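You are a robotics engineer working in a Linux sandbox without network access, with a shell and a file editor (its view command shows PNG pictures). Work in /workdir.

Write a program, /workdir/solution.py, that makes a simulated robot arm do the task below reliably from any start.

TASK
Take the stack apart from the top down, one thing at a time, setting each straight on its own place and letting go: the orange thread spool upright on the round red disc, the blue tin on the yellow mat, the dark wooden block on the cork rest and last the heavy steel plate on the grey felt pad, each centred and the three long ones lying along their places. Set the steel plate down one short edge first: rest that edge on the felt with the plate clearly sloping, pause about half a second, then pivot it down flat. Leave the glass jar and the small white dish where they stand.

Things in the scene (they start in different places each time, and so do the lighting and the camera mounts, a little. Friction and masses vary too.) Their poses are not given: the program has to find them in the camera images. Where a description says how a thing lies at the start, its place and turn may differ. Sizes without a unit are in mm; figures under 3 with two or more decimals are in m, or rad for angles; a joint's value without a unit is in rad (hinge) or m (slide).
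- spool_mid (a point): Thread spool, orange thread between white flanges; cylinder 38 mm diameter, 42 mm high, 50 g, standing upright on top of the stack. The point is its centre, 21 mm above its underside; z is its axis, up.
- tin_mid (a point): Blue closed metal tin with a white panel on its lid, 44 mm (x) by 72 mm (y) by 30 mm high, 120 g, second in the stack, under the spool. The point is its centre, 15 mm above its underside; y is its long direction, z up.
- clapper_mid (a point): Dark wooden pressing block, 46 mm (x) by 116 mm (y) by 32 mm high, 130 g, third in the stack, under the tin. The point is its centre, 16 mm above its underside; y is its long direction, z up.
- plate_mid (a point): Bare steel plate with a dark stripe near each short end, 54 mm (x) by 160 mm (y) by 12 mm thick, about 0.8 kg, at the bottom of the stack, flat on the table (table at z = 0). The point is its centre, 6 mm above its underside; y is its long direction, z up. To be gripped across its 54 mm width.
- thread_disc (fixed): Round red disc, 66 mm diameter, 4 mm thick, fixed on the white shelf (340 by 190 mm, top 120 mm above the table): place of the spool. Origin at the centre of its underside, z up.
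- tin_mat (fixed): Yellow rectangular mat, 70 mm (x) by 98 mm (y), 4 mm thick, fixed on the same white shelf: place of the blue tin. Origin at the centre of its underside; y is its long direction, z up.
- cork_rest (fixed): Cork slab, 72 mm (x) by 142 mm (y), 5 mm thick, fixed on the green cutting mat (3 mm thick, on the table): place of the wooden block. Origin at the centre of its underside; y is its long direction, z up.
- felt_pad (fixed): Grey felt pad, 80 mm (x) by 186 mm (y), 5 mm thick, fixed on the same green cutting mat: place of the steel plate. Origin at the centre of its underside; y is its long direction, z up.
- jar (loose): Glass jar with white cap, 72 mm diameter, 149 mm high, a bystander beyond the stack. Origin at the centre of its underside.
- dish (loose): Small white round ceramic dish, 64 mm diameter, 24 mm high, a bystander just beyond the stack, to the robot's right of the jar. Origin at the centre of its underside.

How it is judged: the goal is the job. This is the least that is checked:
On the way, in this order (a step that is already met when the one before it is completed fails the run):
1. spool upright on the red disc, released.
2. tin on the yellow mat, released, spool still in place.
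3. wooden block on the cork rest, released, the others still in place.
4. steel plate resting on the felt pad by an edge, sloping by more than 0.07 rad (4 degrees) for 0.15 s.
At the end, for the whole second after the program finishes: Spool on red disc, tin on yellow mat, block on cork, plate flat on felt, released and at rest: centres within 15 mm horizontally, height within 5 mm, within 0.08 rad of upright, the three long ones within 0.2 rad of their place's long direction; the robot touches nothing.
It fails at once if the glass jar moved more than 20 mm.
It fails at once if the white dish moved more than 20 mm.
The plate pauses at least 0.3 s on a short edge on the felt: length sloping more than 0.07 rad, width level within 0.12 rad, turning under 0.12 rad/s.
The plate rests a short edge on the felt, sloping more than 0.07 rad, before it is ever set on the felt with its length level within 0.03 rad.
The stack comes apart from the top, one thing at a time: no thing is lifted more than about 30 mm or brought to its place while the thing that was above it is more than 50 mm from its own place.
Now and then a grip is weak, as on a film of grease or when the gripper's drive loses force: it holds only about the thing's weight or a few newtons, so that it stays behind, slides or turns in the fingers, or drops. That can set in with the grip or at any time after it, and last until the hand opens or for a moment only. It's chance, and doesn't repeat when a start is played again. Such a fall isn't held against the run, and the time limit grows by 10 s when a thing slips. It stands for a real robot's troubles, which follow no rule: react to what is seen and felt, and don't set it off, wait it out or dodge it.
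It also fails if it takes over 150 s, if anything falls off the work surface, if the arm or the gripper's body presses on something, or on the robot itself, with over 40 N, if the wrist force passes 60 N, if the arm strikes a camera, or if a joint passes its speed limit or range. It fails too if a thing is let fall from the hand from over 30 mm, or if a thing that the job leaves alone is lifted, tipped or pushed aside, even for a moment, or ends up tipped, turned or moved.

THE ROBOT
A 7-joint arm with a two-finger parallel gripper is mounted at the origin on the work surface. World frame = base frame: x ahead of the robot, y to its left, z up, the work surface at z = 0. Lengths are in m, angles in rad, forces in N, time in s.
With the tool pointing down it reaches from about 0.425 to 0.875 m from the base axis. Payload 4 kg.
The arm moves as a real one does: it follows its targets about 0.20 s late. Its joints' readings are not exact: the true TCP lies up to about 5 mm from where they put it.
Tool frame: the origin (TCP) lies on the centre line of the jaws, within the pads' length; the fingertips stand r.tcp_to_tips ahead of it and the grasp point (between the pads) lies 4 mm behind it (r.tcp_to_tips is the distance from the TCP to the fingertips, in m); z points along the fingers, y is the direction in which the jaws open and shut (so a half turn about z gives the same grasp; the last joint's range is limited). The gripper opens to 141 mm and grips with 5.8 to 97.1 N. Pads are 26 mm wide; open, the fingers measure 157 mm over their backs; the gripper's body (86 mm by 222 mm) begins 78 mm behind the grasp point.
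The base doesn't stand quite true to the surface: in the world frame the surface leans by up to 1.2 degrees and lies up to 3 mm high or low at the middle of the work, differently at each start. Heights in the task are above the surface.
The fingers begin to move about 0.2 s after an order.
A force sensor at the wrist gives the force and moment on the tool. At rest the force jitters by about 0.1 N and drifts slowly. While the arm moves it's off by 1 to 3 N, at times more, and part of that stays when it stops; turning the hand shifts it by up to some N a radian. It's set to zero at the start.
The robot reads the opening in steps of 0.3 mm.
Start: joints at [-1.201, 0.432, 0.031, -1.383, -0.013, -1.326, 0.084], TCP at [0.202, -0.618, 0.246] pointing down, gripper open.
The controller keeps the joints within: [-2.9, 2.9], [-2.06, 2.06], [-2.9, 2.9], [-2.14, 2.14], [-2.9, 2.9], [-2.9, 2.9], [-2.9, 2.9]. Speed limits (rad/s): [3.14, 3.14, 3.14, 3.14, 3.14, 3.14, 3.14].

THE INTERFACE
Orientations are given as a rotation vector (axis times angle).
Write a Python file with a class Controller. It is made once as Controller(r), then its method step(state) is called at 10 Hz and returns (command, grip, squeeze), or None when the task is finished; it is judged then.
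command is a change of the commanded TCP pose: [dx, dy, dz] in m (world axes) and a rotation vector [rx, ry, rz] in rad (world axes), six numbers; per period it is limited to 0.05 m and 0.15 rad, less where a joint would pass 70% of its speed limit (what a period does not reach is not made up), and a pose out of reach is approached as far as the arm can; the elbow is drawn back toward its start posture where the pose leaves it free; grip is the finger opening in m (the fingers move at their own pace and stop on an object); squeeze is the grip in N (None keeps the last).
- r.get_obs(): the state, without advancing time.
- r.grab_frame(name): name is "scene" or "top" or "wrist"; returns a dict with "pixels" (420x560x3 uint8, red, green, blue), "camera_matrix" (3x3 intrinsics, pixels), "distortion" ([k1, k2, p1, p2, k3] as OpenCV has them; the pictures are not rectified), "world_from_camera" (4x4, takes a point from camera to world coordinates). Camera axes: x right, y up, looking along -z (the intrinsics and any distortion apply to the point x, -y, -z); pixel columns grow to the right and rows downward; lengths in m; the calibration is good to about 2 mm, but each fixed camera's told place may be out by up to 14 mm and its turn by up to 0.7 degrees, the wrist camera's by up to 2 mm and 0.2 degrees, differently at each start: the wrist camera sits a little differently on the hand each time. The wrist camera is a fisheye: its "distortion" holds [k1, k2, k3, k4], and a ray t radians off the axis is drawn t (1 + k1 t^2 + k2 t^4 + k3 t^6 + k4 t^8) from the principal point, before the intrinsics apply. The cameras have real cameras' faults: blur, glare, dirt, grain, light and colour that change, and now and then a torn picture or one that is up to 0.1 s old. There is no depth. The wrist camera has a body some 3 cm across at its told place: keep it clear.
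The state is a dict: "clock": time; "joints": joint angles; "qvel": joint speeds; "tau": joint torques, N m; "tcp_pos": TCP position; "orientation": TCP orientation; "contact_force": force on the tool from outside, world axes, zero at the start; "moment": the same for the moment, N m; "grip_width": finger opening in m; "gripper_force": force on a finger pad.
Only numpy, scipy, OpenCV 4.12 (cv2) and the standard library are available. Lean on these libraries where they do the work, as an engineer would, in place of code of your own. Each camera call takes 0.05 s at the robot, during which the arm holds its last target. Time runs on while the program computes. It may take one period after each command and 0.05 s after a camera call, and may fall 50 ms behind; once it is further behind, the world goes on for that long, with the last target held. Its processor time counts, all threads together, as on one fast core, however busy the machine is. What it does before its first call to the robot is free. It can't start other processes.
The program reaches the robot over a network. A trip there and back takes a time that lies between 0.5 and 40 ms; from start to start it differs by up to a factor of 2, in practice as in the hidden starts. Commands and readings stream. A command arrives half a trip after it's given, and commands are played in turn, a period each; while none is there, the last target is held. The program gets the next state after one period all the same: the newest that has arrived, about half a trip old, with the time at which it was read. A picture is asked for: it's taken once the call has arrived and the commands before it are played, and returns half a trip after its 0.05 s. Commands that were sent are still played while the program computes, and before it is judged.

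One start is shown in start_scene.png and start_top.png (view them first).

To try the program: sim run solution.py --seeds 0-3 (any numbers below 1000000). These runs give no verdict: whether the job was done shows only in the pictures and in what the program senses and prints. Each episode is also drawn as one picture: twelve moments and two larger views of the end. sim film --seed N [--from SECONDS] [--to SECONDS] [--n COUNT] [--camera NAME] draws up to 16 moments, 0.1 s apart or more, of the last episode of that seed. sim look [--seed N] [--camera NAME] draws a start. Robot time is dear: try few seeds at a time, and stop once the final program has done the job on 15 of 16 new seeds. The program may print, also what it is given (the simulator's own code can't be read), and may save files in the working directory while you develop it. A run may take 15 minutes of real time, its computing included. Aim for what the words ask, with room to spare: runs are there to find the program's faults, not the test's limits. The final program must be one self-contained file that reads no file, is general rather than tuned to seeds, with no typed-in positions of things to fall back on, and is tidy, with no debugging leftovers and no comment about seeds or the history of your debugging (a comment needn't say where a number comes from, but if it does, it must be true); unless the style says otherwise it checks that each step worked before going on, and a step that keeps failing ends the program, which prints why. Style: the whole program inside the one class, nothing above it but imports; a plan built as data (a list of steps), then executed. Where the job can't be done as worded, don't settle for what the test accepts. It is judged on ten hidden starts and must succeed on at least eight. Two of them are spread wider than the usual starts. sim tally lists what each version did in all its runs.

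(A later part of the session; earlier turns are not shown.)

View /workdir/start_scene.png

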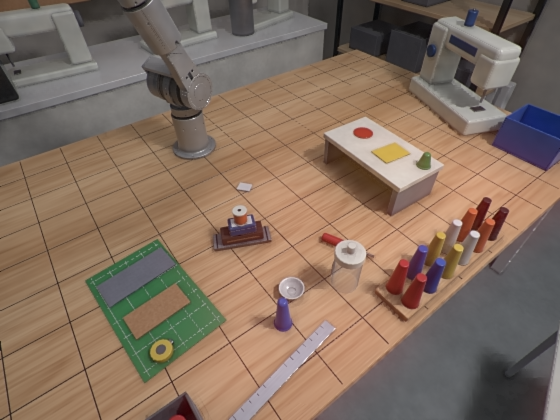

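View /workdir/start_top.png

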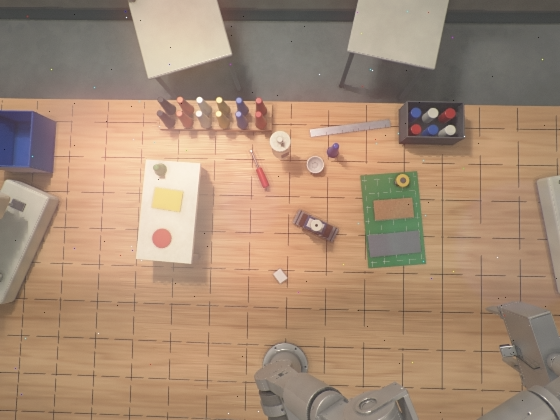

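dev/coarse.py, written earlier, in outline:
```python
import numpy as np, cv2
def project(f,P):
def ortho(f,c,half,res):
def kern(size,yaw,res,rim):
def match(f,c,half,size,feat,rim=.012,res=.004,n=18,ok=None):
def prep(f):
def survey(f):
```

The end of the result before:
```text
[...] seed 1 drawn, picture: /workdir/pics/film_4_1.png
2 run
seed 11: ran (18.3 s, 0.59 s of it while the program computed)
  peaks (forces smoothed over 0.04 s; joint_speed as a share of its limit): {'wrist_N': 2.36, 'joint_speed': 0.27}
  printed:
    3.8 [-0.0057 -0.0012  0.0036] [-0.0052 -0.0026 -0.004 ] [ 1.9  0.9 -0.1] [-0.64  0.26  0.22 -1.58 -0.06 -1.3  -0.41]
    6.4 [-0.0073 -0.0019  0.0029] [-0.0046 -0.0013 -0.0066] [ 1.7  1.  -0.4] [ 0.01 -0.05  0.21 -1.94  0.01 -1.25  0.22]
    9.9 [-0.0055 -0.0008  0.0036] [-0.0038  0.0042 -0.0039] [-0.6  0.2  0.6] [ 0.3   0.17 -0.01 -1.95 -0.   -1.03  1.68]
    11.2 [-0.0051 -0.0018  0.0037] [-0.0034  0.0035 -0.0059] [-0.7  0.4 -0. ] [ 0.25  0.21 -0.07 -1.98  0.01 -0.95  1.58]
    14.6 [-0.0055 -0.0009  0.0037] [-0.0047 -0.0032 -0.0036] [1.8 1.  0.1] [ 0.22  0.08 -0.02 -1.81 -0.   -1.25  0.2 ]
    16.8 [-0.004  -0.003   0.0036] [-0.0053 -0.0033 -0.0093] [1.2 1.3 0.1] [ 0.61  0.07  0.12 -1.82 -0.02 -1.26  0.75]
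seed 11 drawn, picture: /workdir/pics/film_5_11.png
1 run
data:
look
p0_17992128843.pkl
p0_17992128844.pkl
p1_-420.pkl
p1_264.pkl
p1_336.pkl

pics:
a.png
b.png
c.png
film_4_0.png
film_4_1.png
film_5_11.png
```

```bash
cd /workdir; cat > dev/v1.py <<'E'
import pickle,glob,cv2,numpy as np
rows=[];sc=[]
for p in sorted(glob.glob('data/p1_*')):
    log,F,D=pickle.load(open(p,'rb'))
    rows.append(np.hstack([cv2.resize(f['pixels'][60:270,160:380,::-1],None,fx=1.45,fy=1.45,interpolation=cv2.INTER_CUBIC) for t,n,f,st in F if n=='wrist' and t!='start']))
    sc+=[f['pixels'][...,::-1] for t,n,f,st in F if n=='scene' and t in('stack_lo','closed')]
    print(np.array([np.r_[st['clock'],st['tcp_pos']-c,st['contact_force'],st['moment']] for st,c,_ in log[:45:3]]).round(3))
cv2.imwrite('pics/a.png',np.vstack(rows))
cv2.imwrite('pics/b.png',np.vstack([np.hstack(sc[0::2]),np.hstack(sc[1::2])]))
E
python3 dev/v1.py
```

View /workdir/pics/a.png

View /workdir/pics/b.png

View /workdir/pics/film_4_1.png

```text
[[ 0.000e+00 -1.000e-03 -1.000e-03 -0.000e+00  0.000e+00  0.000e+00
   0.000e+00  4.000e-03 -1.000e-02  3.000e-03]
 [ 1.158e+00 -1.700e-02 -1.500e-02  1.000e-03 -8.960e-01 -3.770e-01
  -6.870e-01  5.000e-03  3.300e-02 -7.000e-03]
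 [ 1.458e+00 -3.100e-02 -2.700e-02 -1.000e-03  7.490e-01  1.417e+00
  -1.093e+00 -1.200e-02  4.600e-02  2.000e-03]
 [ 1.758e+00 -4.000e-02 -3.500e-02 -2.000e-03 -7.580e-01  4.730e-01
  -8.900e-02 -1.300e-02  2.600e-02  1.300e-02]
 [ 2.058e+00 -4.400e-02 -3.700e-02 -2.000e-03 -3.610e-01  2.080e+00
   2.750e-01  1.000e-03  1.700e-02  2.500e-02]
 [ 2.358e+00 -4.100e-02 -3.500e-02 -2.000e-03  1.327e+00  3.105e+00
   7.610e-01  2.400e-02  3.000e-03  5.800e-02]
 [ 2.658e+00 -3.300e-02 -2.800e-02 -1.000e-03  2.112e+00  4.102e+00
   2.202e+00  5.000e-02 -8.000e-03  6.600e-02]
 [ 2.958e+00 -1.800e-02 -1.600e-02 -0.000e+00 -5.800e-02  3.989e+00
   1.480e-01  3.700e-02 -2.100e-02  7.200e-02]
 [ 3.258e+00 -3.000e-03 -0.000e+00 -0.000e+00  2.096e+00  5.577e+00
  -6.970e-01  6.800e-02 -2.500e-02  8.500e-02]
 [ 3.558e+00 -2.000e-03 -1.000e-03  2.000e-03  1.447e+00  5.007e+00
  -5.480e-01  3.500e-02 -1.900e-02  9.300e-02]
 [ 4.058e+00  1.000e-03 -1.000e-02  0.000e+00  1.744e+00  5.354e+00
  -3.400e-02  3.900e-02 -2.400e-02  8.900e-02]
 [ 4.358e+00 -4.000e-03 -5.300e-02 -1.000e-03  2.322e+00  3.592e+00
   1.687e+00 -3.900e-02  5.200e-02  8.900e-02]
 [ 4.658e+00 -2.000e-03 -7.900e-02  1.000e-03  3.028e+00  3.474e+00
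  -1.930e-01  4.000e-03  6.000e-03  8.400e-02]
 [ 4.958e+00 -3.000e-03 -9.300e-02  1.000e-03 -5.510e-01  2.617e+00
  -2.300e-02  1.600e-02  5.000e-03  7.400e-02]
 [ 5.258e+00 -2.000e-03 -8.800e-02  1.000e-03  1.175e+00  6.514e+00
  -3.244e+00  3.700e-02  1.300e-02  7.200e-02]]
[[ 0.000e+00 -2.000e-03 -2.000e-03 -0.000e+00  0.000e+00  0.000e+00
   0.000e+00  1.000e-03 -1.000e-02 -7.000e-03]
 [ 1.192e+00 -2.400e-02 -2.500e-02  0.000e+00 -8.400e-02 -5.580e-01
   4.730e-01 -4.600e-02 -1.000e-03  7.000e-03]
 [ 1.492e+00 -4.800e-02 -4.600e-02  1.000e-03  2.364e+00 -1.785e+00
   3.580e-01 -9.000e-03 -4.600e-02  0.000e+00]
 [ 1.792e+00 -5.700e-02 -5.900e-02  1.000e-03  1.253e+00 -7.740e-01
   2.011e+00 -4.000e-03  2.200e-02  4.000e-03]
 [ 2.092e+00 -6.600e-02 -6.700e-02  0.000e+00  3.050e-01 -3.860e-01
   2.712e+00 -2.100e-02  4.400e-02  2.000e-03]
 [ 2.392e+00 -5.900e-02 -6.000e-02  1.000e-03  2.414e+00 -7.340e-01
   2.040e-01  1.300e-02  3.200e-02  5.000e-03]
 [ 2.692e+00 -4.700e-02 -4.800e-02  1.000e-03  2.374e+00  3.700e-01
   1.203e+00  2.800e-02 -1.100e-02 -1.000e-03]
 [ 2.992e+00 -3.100e-02 -2.600e-02  3.000e-03  7.850e-01  1.534e+00
   9.370e-01  5.700e-02  1.200e-02  9.000e-03]
 [ 3.292e+00 -9.000e-03 -4.000e-03  4.000e-03  2.090e+00  1.202e+00
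  -2.540e-01  9.700e-02 -5.200e-02  9.000e-03]
 [ 3.592e+00 -6.000e-03 -2.000e-03  4.000e-03  1.696e+00  7.060e-01
   2.040e-01  2.500e-02  1.400e-02  3.000e-03]
 [ 4.125e+00 -3.000e-03 -1.300e-02  4.000e-03  1.670e+00  5.350e-01
  -2.900e-02  7.000e-03  0.000e+00  1.300e-02]
 [ 4.425e+00  4.000e-03 -5.800e-02  3.000e-03  2.212e+00 -1.610e-01
  -8.500e-01 -8.600e-02  6.800e-02  3.000e-03]
 [ 4.725e+00  1.400e-02 -8.100e-02  4.000e-03 -1.370e-01  8.170e-01
  -1.214e+00 -1.300e-02  5.000e-03  1.000e-03]
 [ 5.025e+00  1.600e-02 -9.100e-02  4.000e-03  1.022e+00 -1.732e+00
   2.400e-01  4.000e-03  3.600e-02  2.000e-03]
 [ 5.325e+00  1.400e-02 -7.900e-02  5.000e-03  6.480e-01  1.660e+00
   3.740e-01  3.900e-02  3.800e-02 -9.000e-03]]
[[ 0.000e+00 -1.000e-03 -1.000e-03 -0.000e+00  0.000e+00  0.000e+00
   0.000e+00 -3.000e-03 -2.000e-03 -4.000e-03]
 [ 1.175e+00 -1.700e-02 -1.700e-02  1.000e-03  1.100e-01 -4.700e-01
   6.700e-02 -7.000e-03 -1.300e-02  5.000e-03]
 [ 1.475e+00 -3.700e-02 -3.400e-02  0.000e+00 -1.339e+00  8.600e-02
   5.590e-01 -2.400e-02  1.170e-01  7.000e-03]
 [ 1.775e+00 -3.900e-02 -4.100e-02 -0.000e+00 -2.200e+00  1.462e+00
  -9.210e-01  2.900e-02  2.400e-02  7.000e-03]
 [ 2.075e+00 -4.300e-02 -4.400e-02 -0.000e+00 -3.286e+00 -3.730e-01
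  -5.270e-01  3.000e-03  1.050e-01  1.300e-02]
 [ 2.375e+00 -4.100e-02 -4.100e-02 -0.000e+00 -5.867e+00 -1.361e+00
  -8.800e-02 -1.300e-02  1.440e-01  2.000e-02]
 [ 2.675e+00 -3.300e-02 -3.300e-02  1.000e-03 -5.181e+00 -1.281e+00
  -7.630e-01 -1.200e-02  1.710e-01  3.800e-02]
 [ 2.975e+00 -1.900e-02 -1.900e-02  2.000e-03 -5.668e+00 -2.567e+00
   6.700e-02 -3.000e-02  1.690e-01  5.600e-02]
 [ 3.275e+00 -5.000e-03 -5.000e-03  2.000e-03 -6.049e+00 -2.769e+00
   3.160e-01 -3.500e-02  1.650e-01  5.400e-02]
 [ 3.575e+00 -5.000e-03 -4.000e-03  3.000e-03 -6.945e+00 -3.346e+00
  -2.560e-01 -7.000e-02  2.300e-01  4.800e-02]
 [ 4.108e+00 -6.000e-03 -1.600e-02  3.000e-03 -6.872e+00 -3.256e+00
  -1.060e-01 -9.500e-02  2.310e-01  6.000e-02]
 [ 4.408e+00 -1.600e-02 -6.200e-02  2.000e-03 -7.869e+00 -2.678e+00
  -1.540e-01 -1.050e-01  2.490e-01  5.700e-02]
 [ 4.708e+00 -1.800e-02 -8.500e-02  3.000e-03 -7.387e+00 -4.969e+00
   3.960e-01 -1.110e-01  2.030e-01  3.800e-02]
 [ 5.008e+00 -1.900e-02 -9.300e-02  3.000e-03 -5.270e+00 -4.604e+00
   5.500e-02 -1.100e-01  2.310e-01  3.800e-02]
 [ 5.308e+00 -1.700e-02 -8.000e-02  3.000e-03 -6.210e+00 -5.007e+00
  -1.643e+00 -8.300e-02  2.270e-01  3.900e-02]]
```

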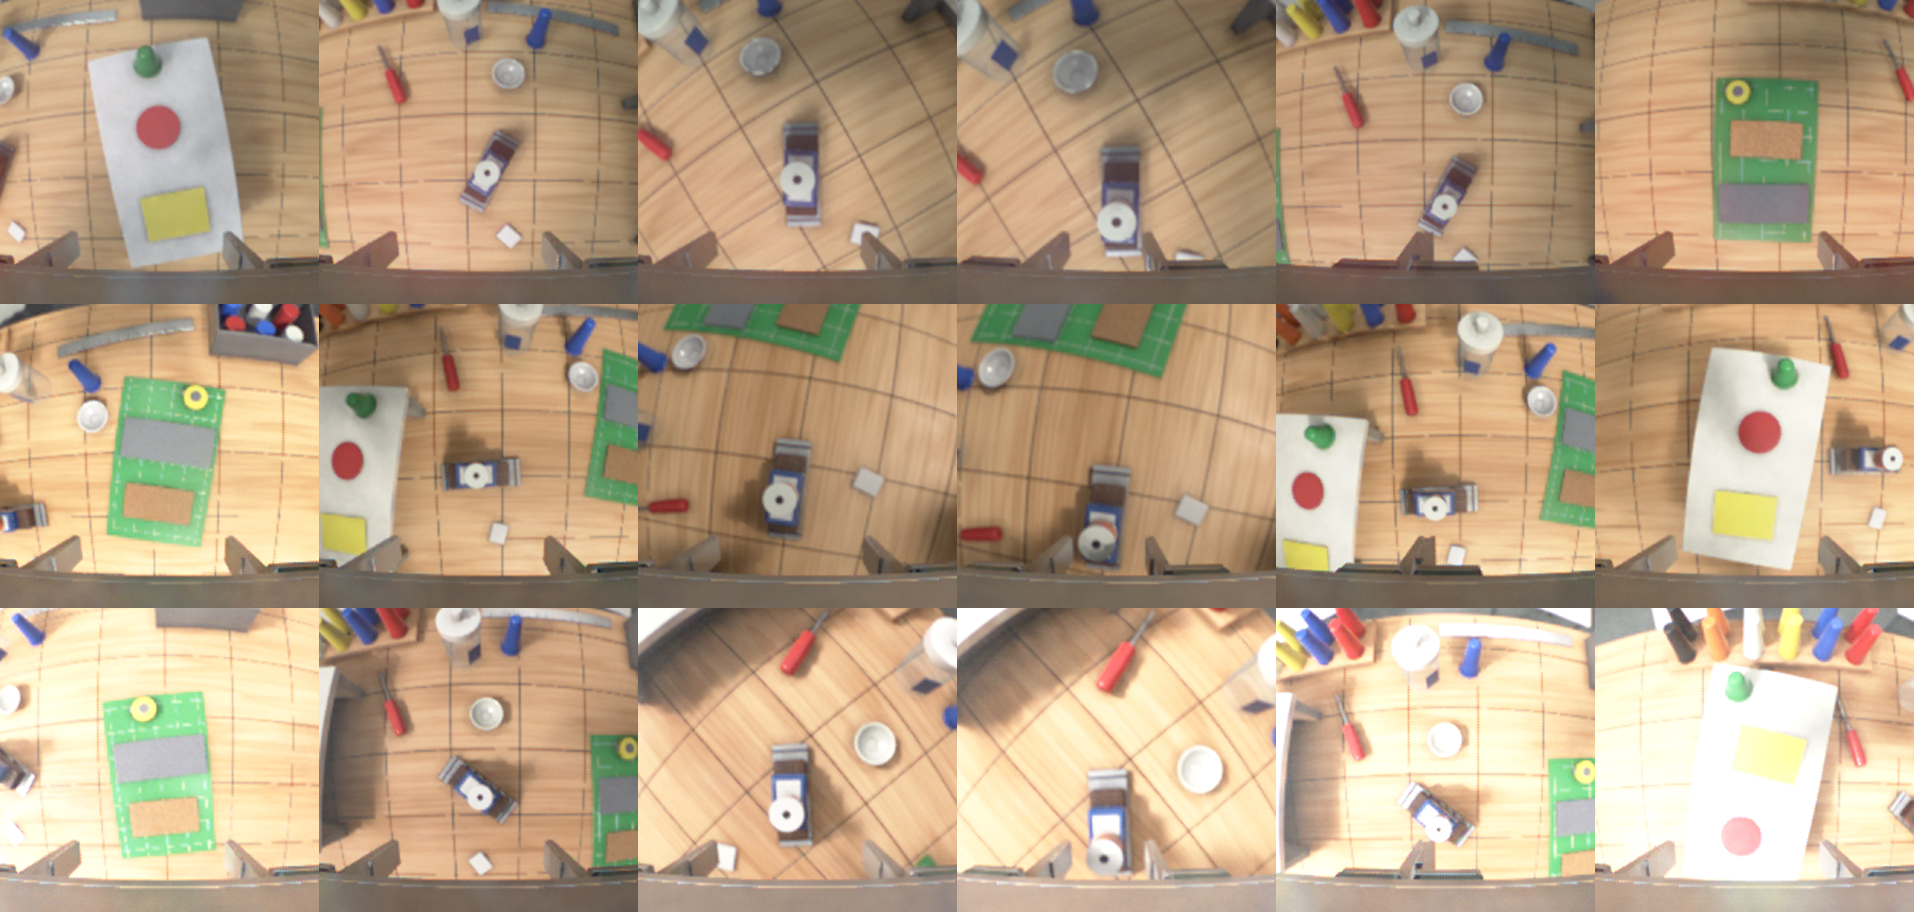

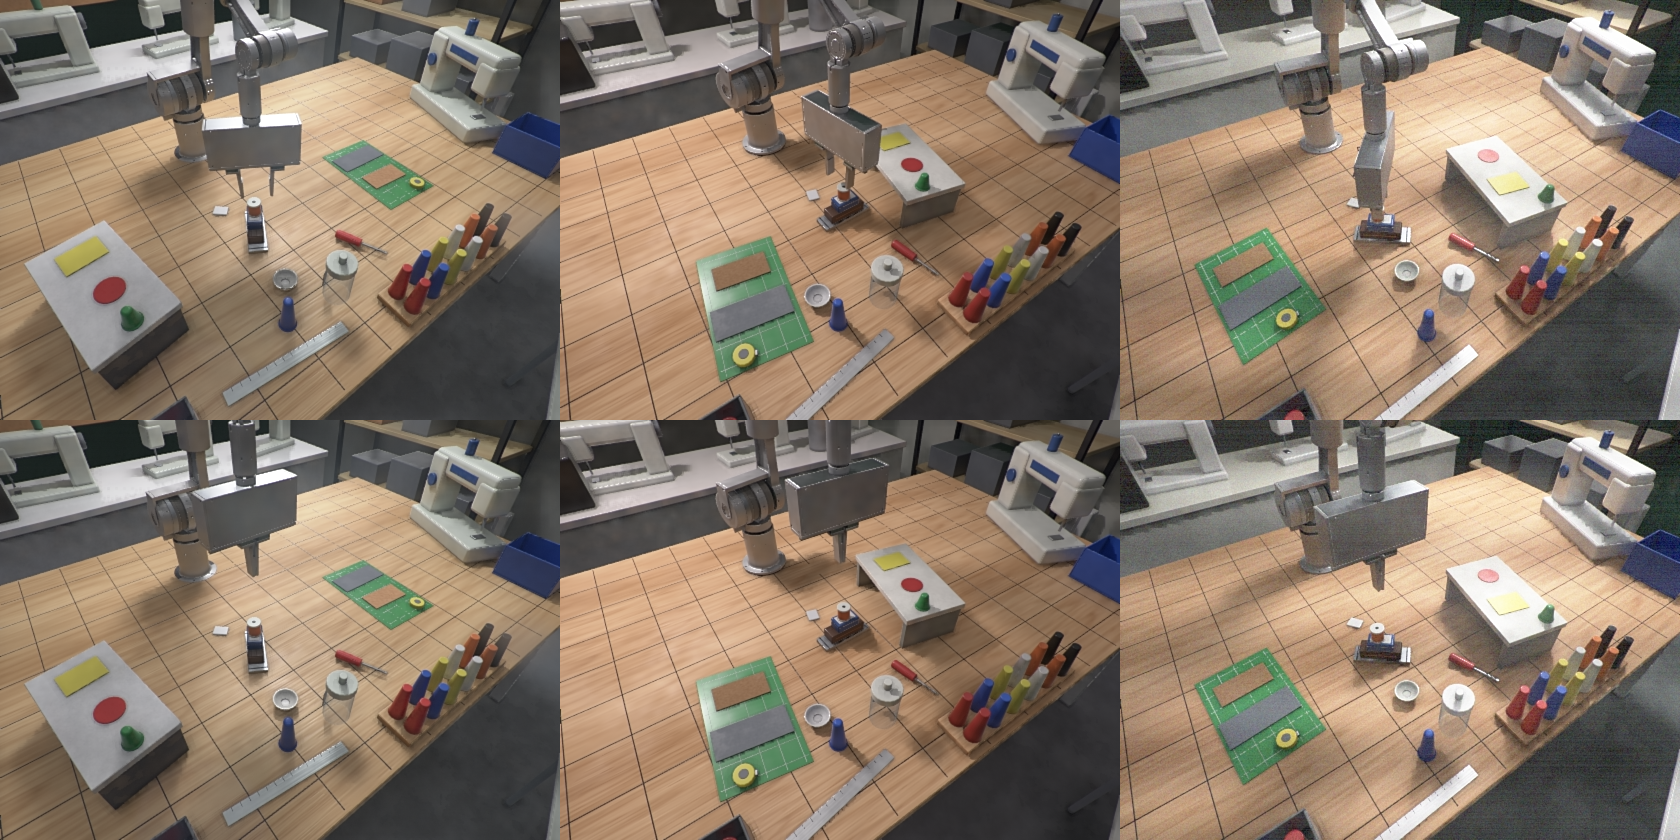

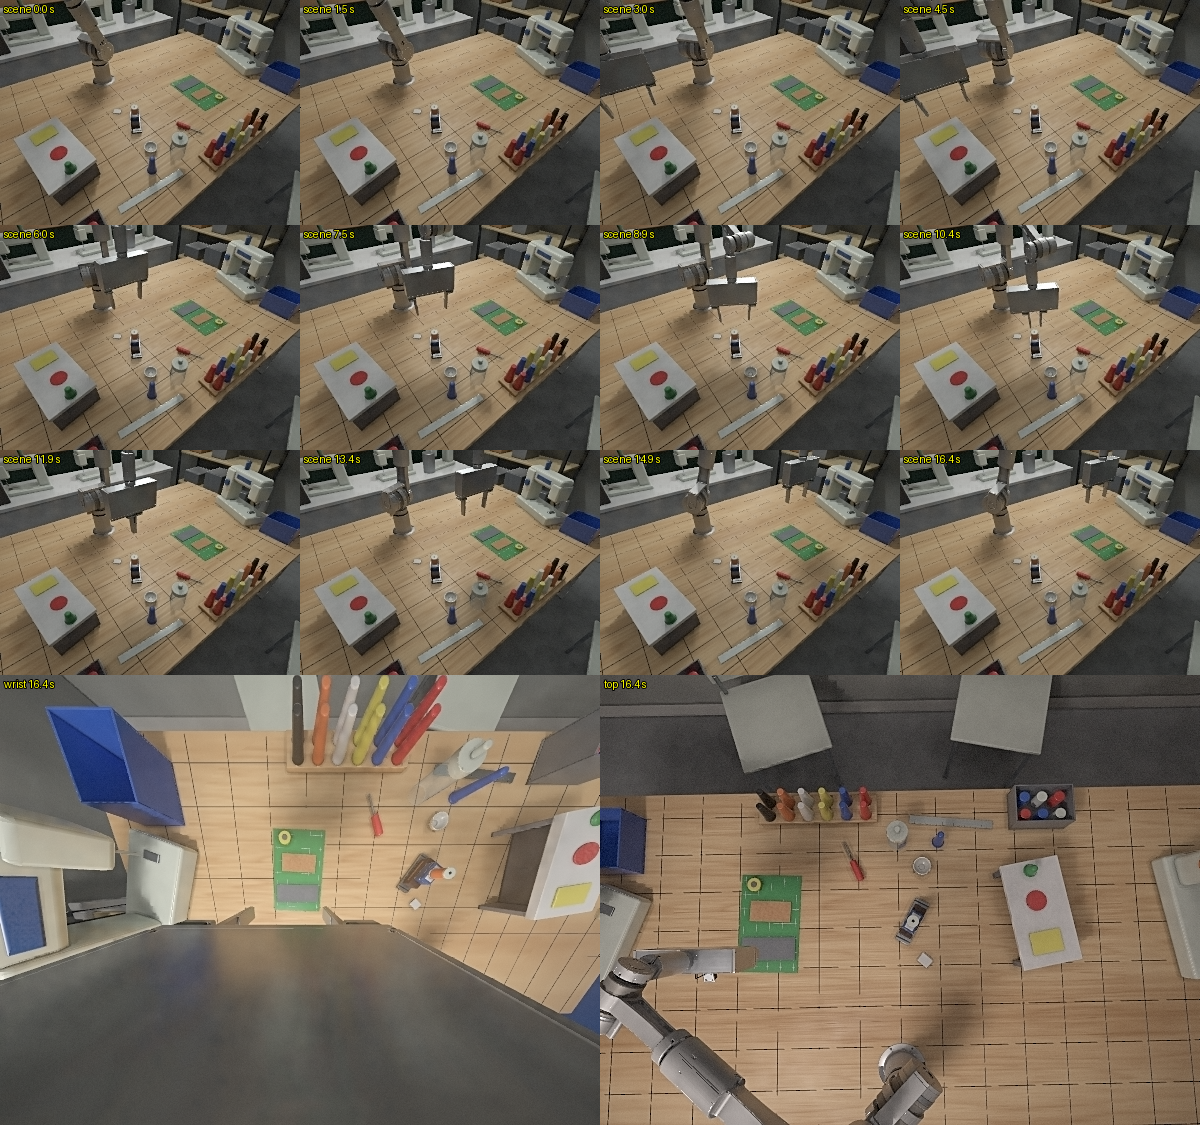

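```bash
cd /workdir; cat > dev/v2.py <<'E'
import pickle,glob,cv2,numpy as np,sys,itertools
sys.path.insert(0,'dev')
from coarse import *
from scipy.spatial.transform import Rotation as R
def box(im,f,T,lo,hi,sc,o,col):
    for ax in range(3):
        a,b=[i for i in range(3) if i!=ax]
        for u,v in itertools.product((0,1),repeat=2):
            P=np.zeros((12,3));P[:,ax]=np.linspace(lo[ax],hi[ax],12);P[:,a]=(lo,hi)[u][a];P[:,b]=(lo,hi)[v][b]
            q=(project(f,P@T[:3,:3].T+T[:3,3])-o+.5)*sc-.5
            cv2.polylines(im,[q.round().astype('i4')],False,col,1)
out=[];o2=[]
for p in sorted(glob.glob('data/p1_*')):
    log,F,D=pickle.load(open(p,'rb'))
    for t,n,f,st in F:
        T=np.eye(4);T[:3,:3]=R.from_rotvec(st['orientation']).as_matrix();T[:3,3]=st['tcp_pos']
        if t=='stack_lo' and n!='top':
            c=project(f,T[:3,3]+([0,0,.08] if n=='scene' else 0)).astype(int); o=c-[75,65]
            im=cv2.resize(f['pixels'][o[1]:o[1]+130,o[0]:o[0]+150,::-1],None,fx=4,fy=4,interpolation=cv2.INTER_CUBIC)
            if n=='scene': box(im,f,T,(-.043,-.111,-.19),(.043,.111,-.082),4,o,(0,255,0))
            w=st['grip_width']/2
            for s in(1,-1): box(im,f,T,(-.013,s*w,-.082),(.013,s*(w+.008),.008),4,o,(255,0,255))
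            (out if n=='scene' else o2).append(im)
    print(np.array([st['tcp_pos']*1000 for st,c,_ in log[-8:]]).round(2))
    print([round(st['grip_width']*1000) for st,c,_ in log[60:]])
cv2.imwrite('pics/a.png',np.vstack([np.hstack(out),np.hstack(o2)]))
# plan views from the wrist camera
o=[]
for p in sorted(glob.glob('data/p1_*')):
    log,F,D=pickle.load(open(p,'rb'))
    f=[f for t,n,f,st in F if t=='stack' and n=='wrist'][0]; f['lab']=f['pixels'][...,::-1]
    o.append(ortho(f,np.r_[D['stack'][1][:2],.074],(.1,.1),.0003333)[0])
cv2.imwrite('pics/b.png',np.hstack(o))
E
python3 dev/v2.py
```

View /workdir/pics/a.png

View /workdir/pics/b.png

```text
[[410.03 444.39 261.37]
 [408.88 456.83 260.93]
 [408.59 462.85 260.57]
 [409.09 465.34 260.45]
 [409.91 465.95 260.52]
 [409.92 466.37 260.5 ]
 [409.68 466.72 260.46]
 [409.49 466.9  260.44]]
[140, 140, 140, 140, 140, 140, 140, 140, 140, 140, 140, 140, 140, 140, 140, 133, 120, 106, 92, 77, 71, 70, 70, 70, 70, 70, 63, 50, 36, 22, 8, 1, 0, 0, 0, 0, 0, 0, 0, 0, 0, 0, 0, 7, 21, 34, 49, 63, 77, 91, 106, 120, 134, 139, 140, 140, 140, 140, 140, 140, 140, 140, 140, 140, 140, 140, 140, 140, 140, 140, 140]
[[390.22 240.17 264.37]
 [383.46 257.07 264.51]
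 [379.4  267.76 264.45]
 [377.7  273.45 264.19]
 [377.51 275.26 263.92]
 [378.04 275.15 263.73]
 [378.86 274.39 263.65]
 [379.98 273.04 263.63]]
[140, 140, 140, 140, 140, 140, 140, 140, 140, 140, 140, 140, 140, 140, 140, 140, 140, 140, 140, 140, 140, 140, 140, 140, 140, 140, 140, 140, 134, 121, 107, 93, 79, 71, 70, 70, 70, 70, 70, 64, 51, 37, 23, 9, 1, 0, 0, 0, 0, 0, 0, 0, 0, 0, 0, 0, 0, 0, 0, 0, 0, 0, 0, 0, 0, 0, 0, 0, 0, 0, 0, 6, 19, 33, 48, 62, 76, 90, 104, 118, 133, 139, 140, 140, 140, 140, 140, 140]
[[545.3  280.5  264.45]
 [546.04 294.42 263.94]
 [546.9  303.04 263.31]
 [547.25 307.85 262.83]
 [547.47 310.   262.6 ]
 [548.15 309.69 262.58]
 [548.58 309.32 262.6 ]
 [548.51 309.47 262.54]]
[140, 140, 140, 140, 140, 140, 140, 140, 140, 140, 140, 140, 140, 140, 140, 140, 140, 140, 140, 134, 121, 107, 93, 79, 71, 70, 70, 70, 70, 70, 64, 51, 37, 23, 9, 1, 0, 0, 0, 0, 0, 0, 0, 0, 0, 0, 0, 0, 0, 0, 0, 0, 0, 6, 19, 33, 48, 62, 76, 90, 104, 118, 133, 139, 140, 140, 140, 140, 140, 140, 140, 140, 140, 140, 140]
```

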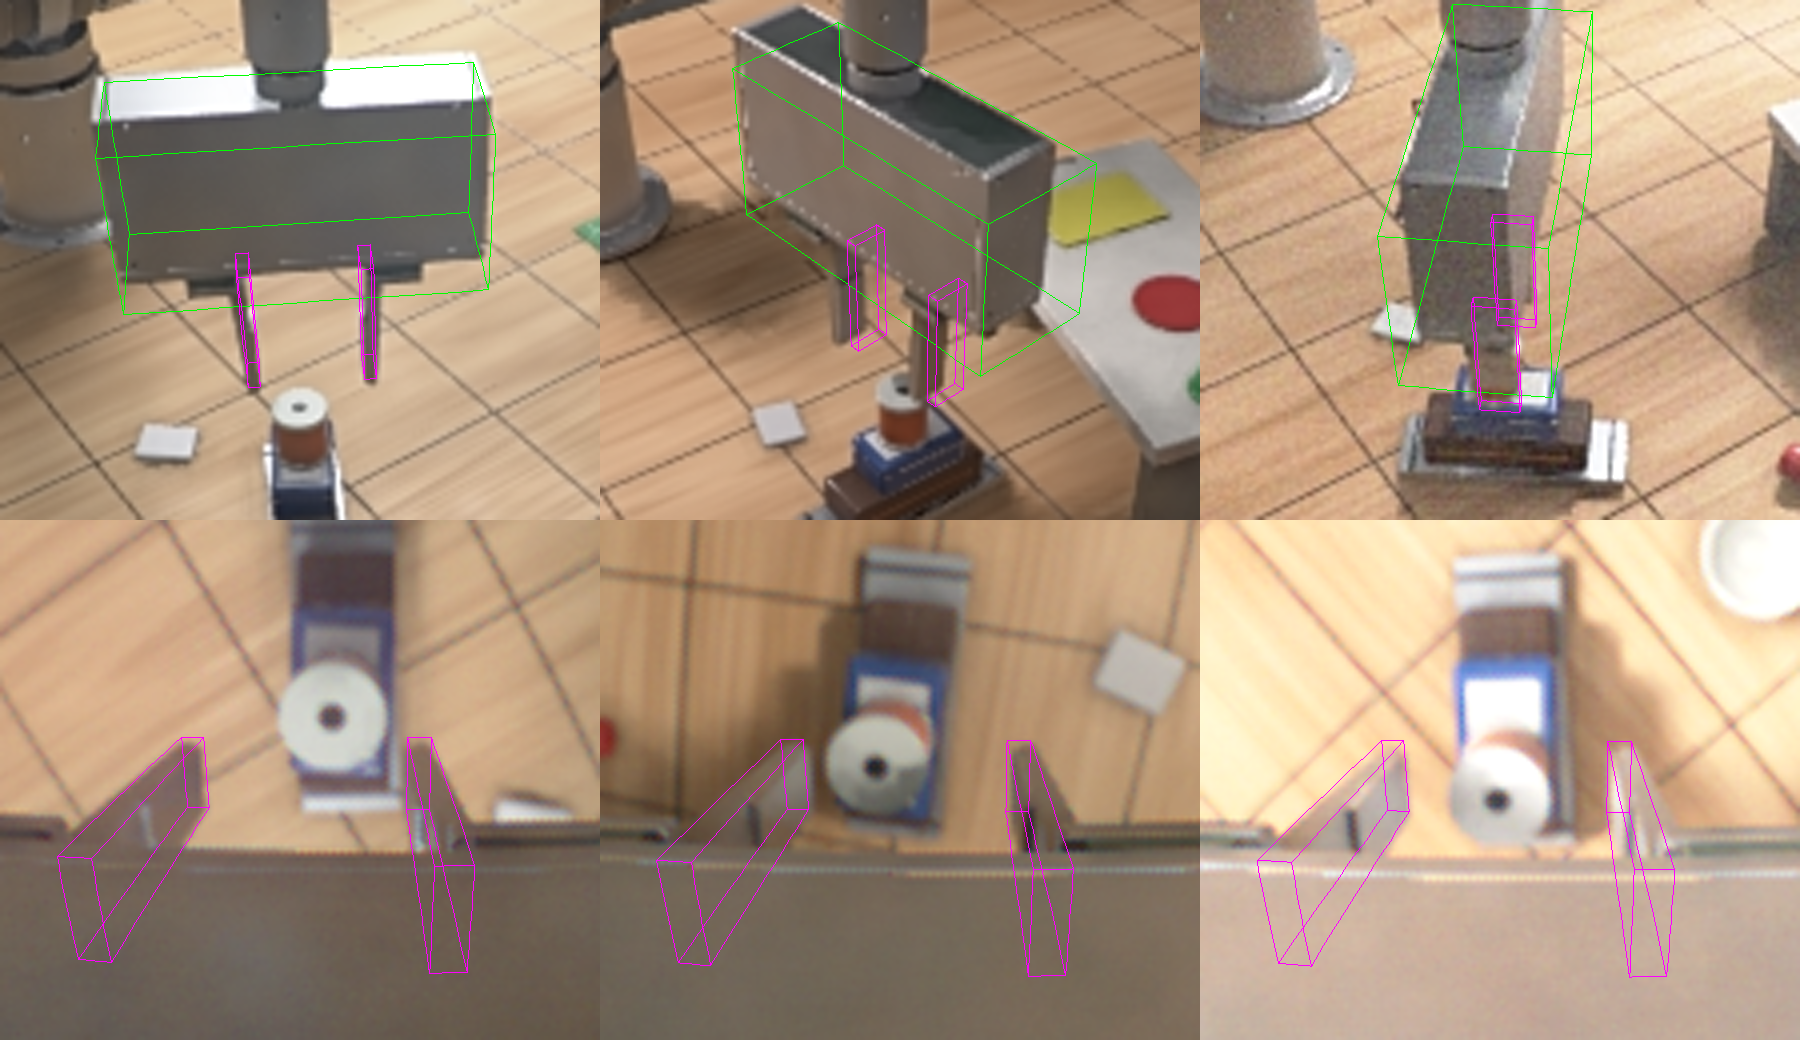

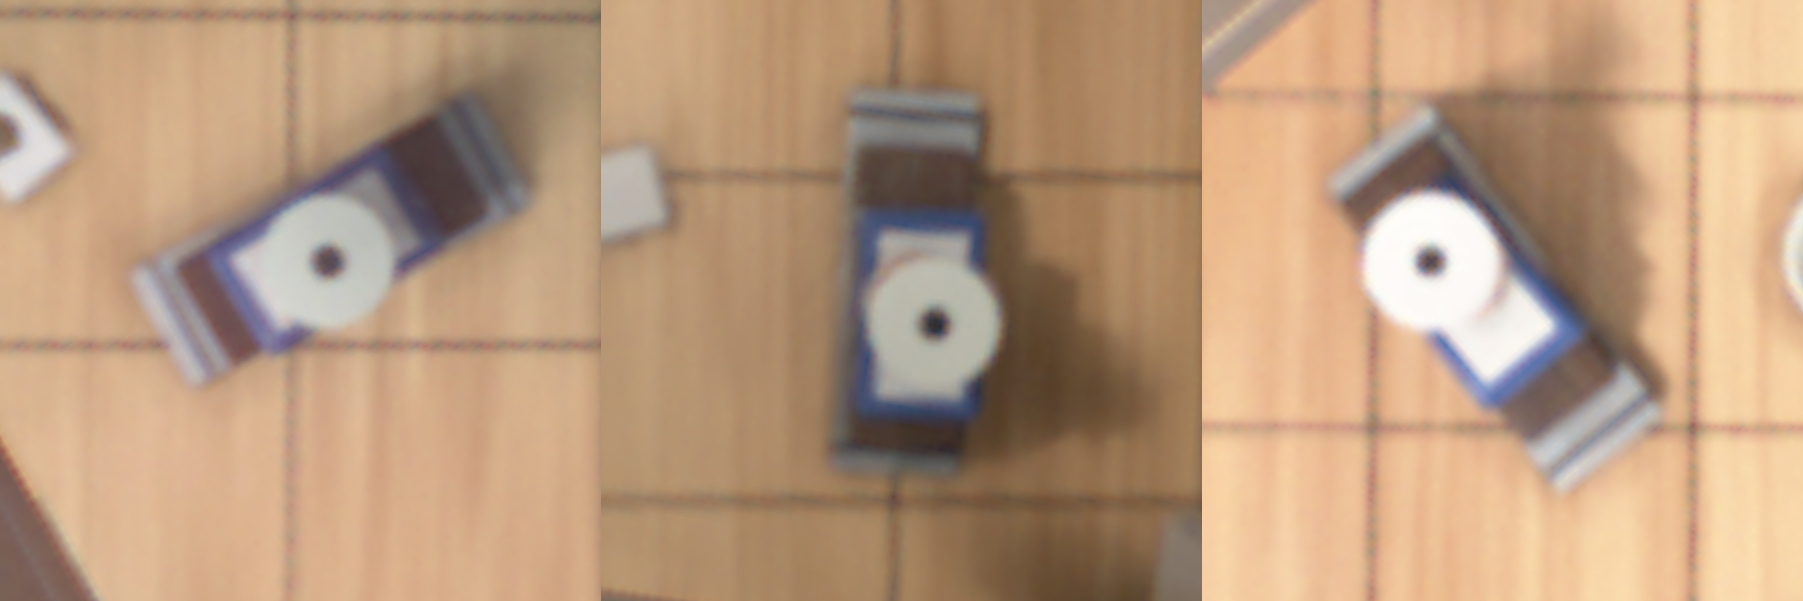

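```bash
cd /workdir; cat > dev/kin.py <<'E'
import pickle,glob,numpy as np
from scipy.spatial.transform import Rotation as R
from scipy.optimize import least_squares
S=[st for p in glob.glob('data/p1_*') for st,_,_ in pickle.load(open(p,'rb'))[0]][::3]
Q=np.array([s['joints'] for s in S]);P=np.array([s['tcp_pos'] for s in S]);O=R.from_rotvec([s['orientation'] for s in S])
import itertools
def fk(x,sg):
    r=R.identity(len(Q));p=np.zeros((len(Q),3))
    off=[(0,0,x[0]),(x[4],0,0),(0,0,x[1]),(x[5],x[8],0),(x[6],0,x[2]),(0,x[9],0),(x[7],0,x[3])]
    for i in range(7):
        if i==0:p+=off[0]; r=r*R.from_euler('z',Q[:,0]);continue
        if i in(1,3,5): p+=r.apply(off[i])
        r=r*R.from_euler('zy'[i%2],sg[i]*Q[:,i])
        if i in(2,4,6): p+=r.apply(off[i]) if i!=6 else r.apply((0,0,x[3]))
    return p,r
for s3,s5,s2,s4,s6 in itertools.product((1,-1),repeat=5):
    sg=[1,1,s2,s3,s4,s5,s6]
    r=fk(np.zeros(10),sg)[1]; d=r.inv()*O; e=(d*d.mean().inv()).magnitude().max()
    if e<.03:
        s=least_squares(lambda x:np.r_[(fk(x,sg)[0]-P).ravel(),1e-3*x[4:]],np.r_[.3,.4,.4,.3,np.zeros(6)])
        print(sg,e,d.mean().as_rotvec(),s.x.round(4),abs(s.fun).max())
E
python3 dev/kin.py
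```

```text
[1, 1, 1, -1, 1, -1, 1] 1.0403830753305311e-15 [ 3.79057521e-17 -0.00000000e+00  3.14159265e+00] [ 0.5503  0.5003  0.4493  0.6199  0.0042  0.0099  0.0284  0.      0.0076
 -0.0552] 0.016014597792430085
```

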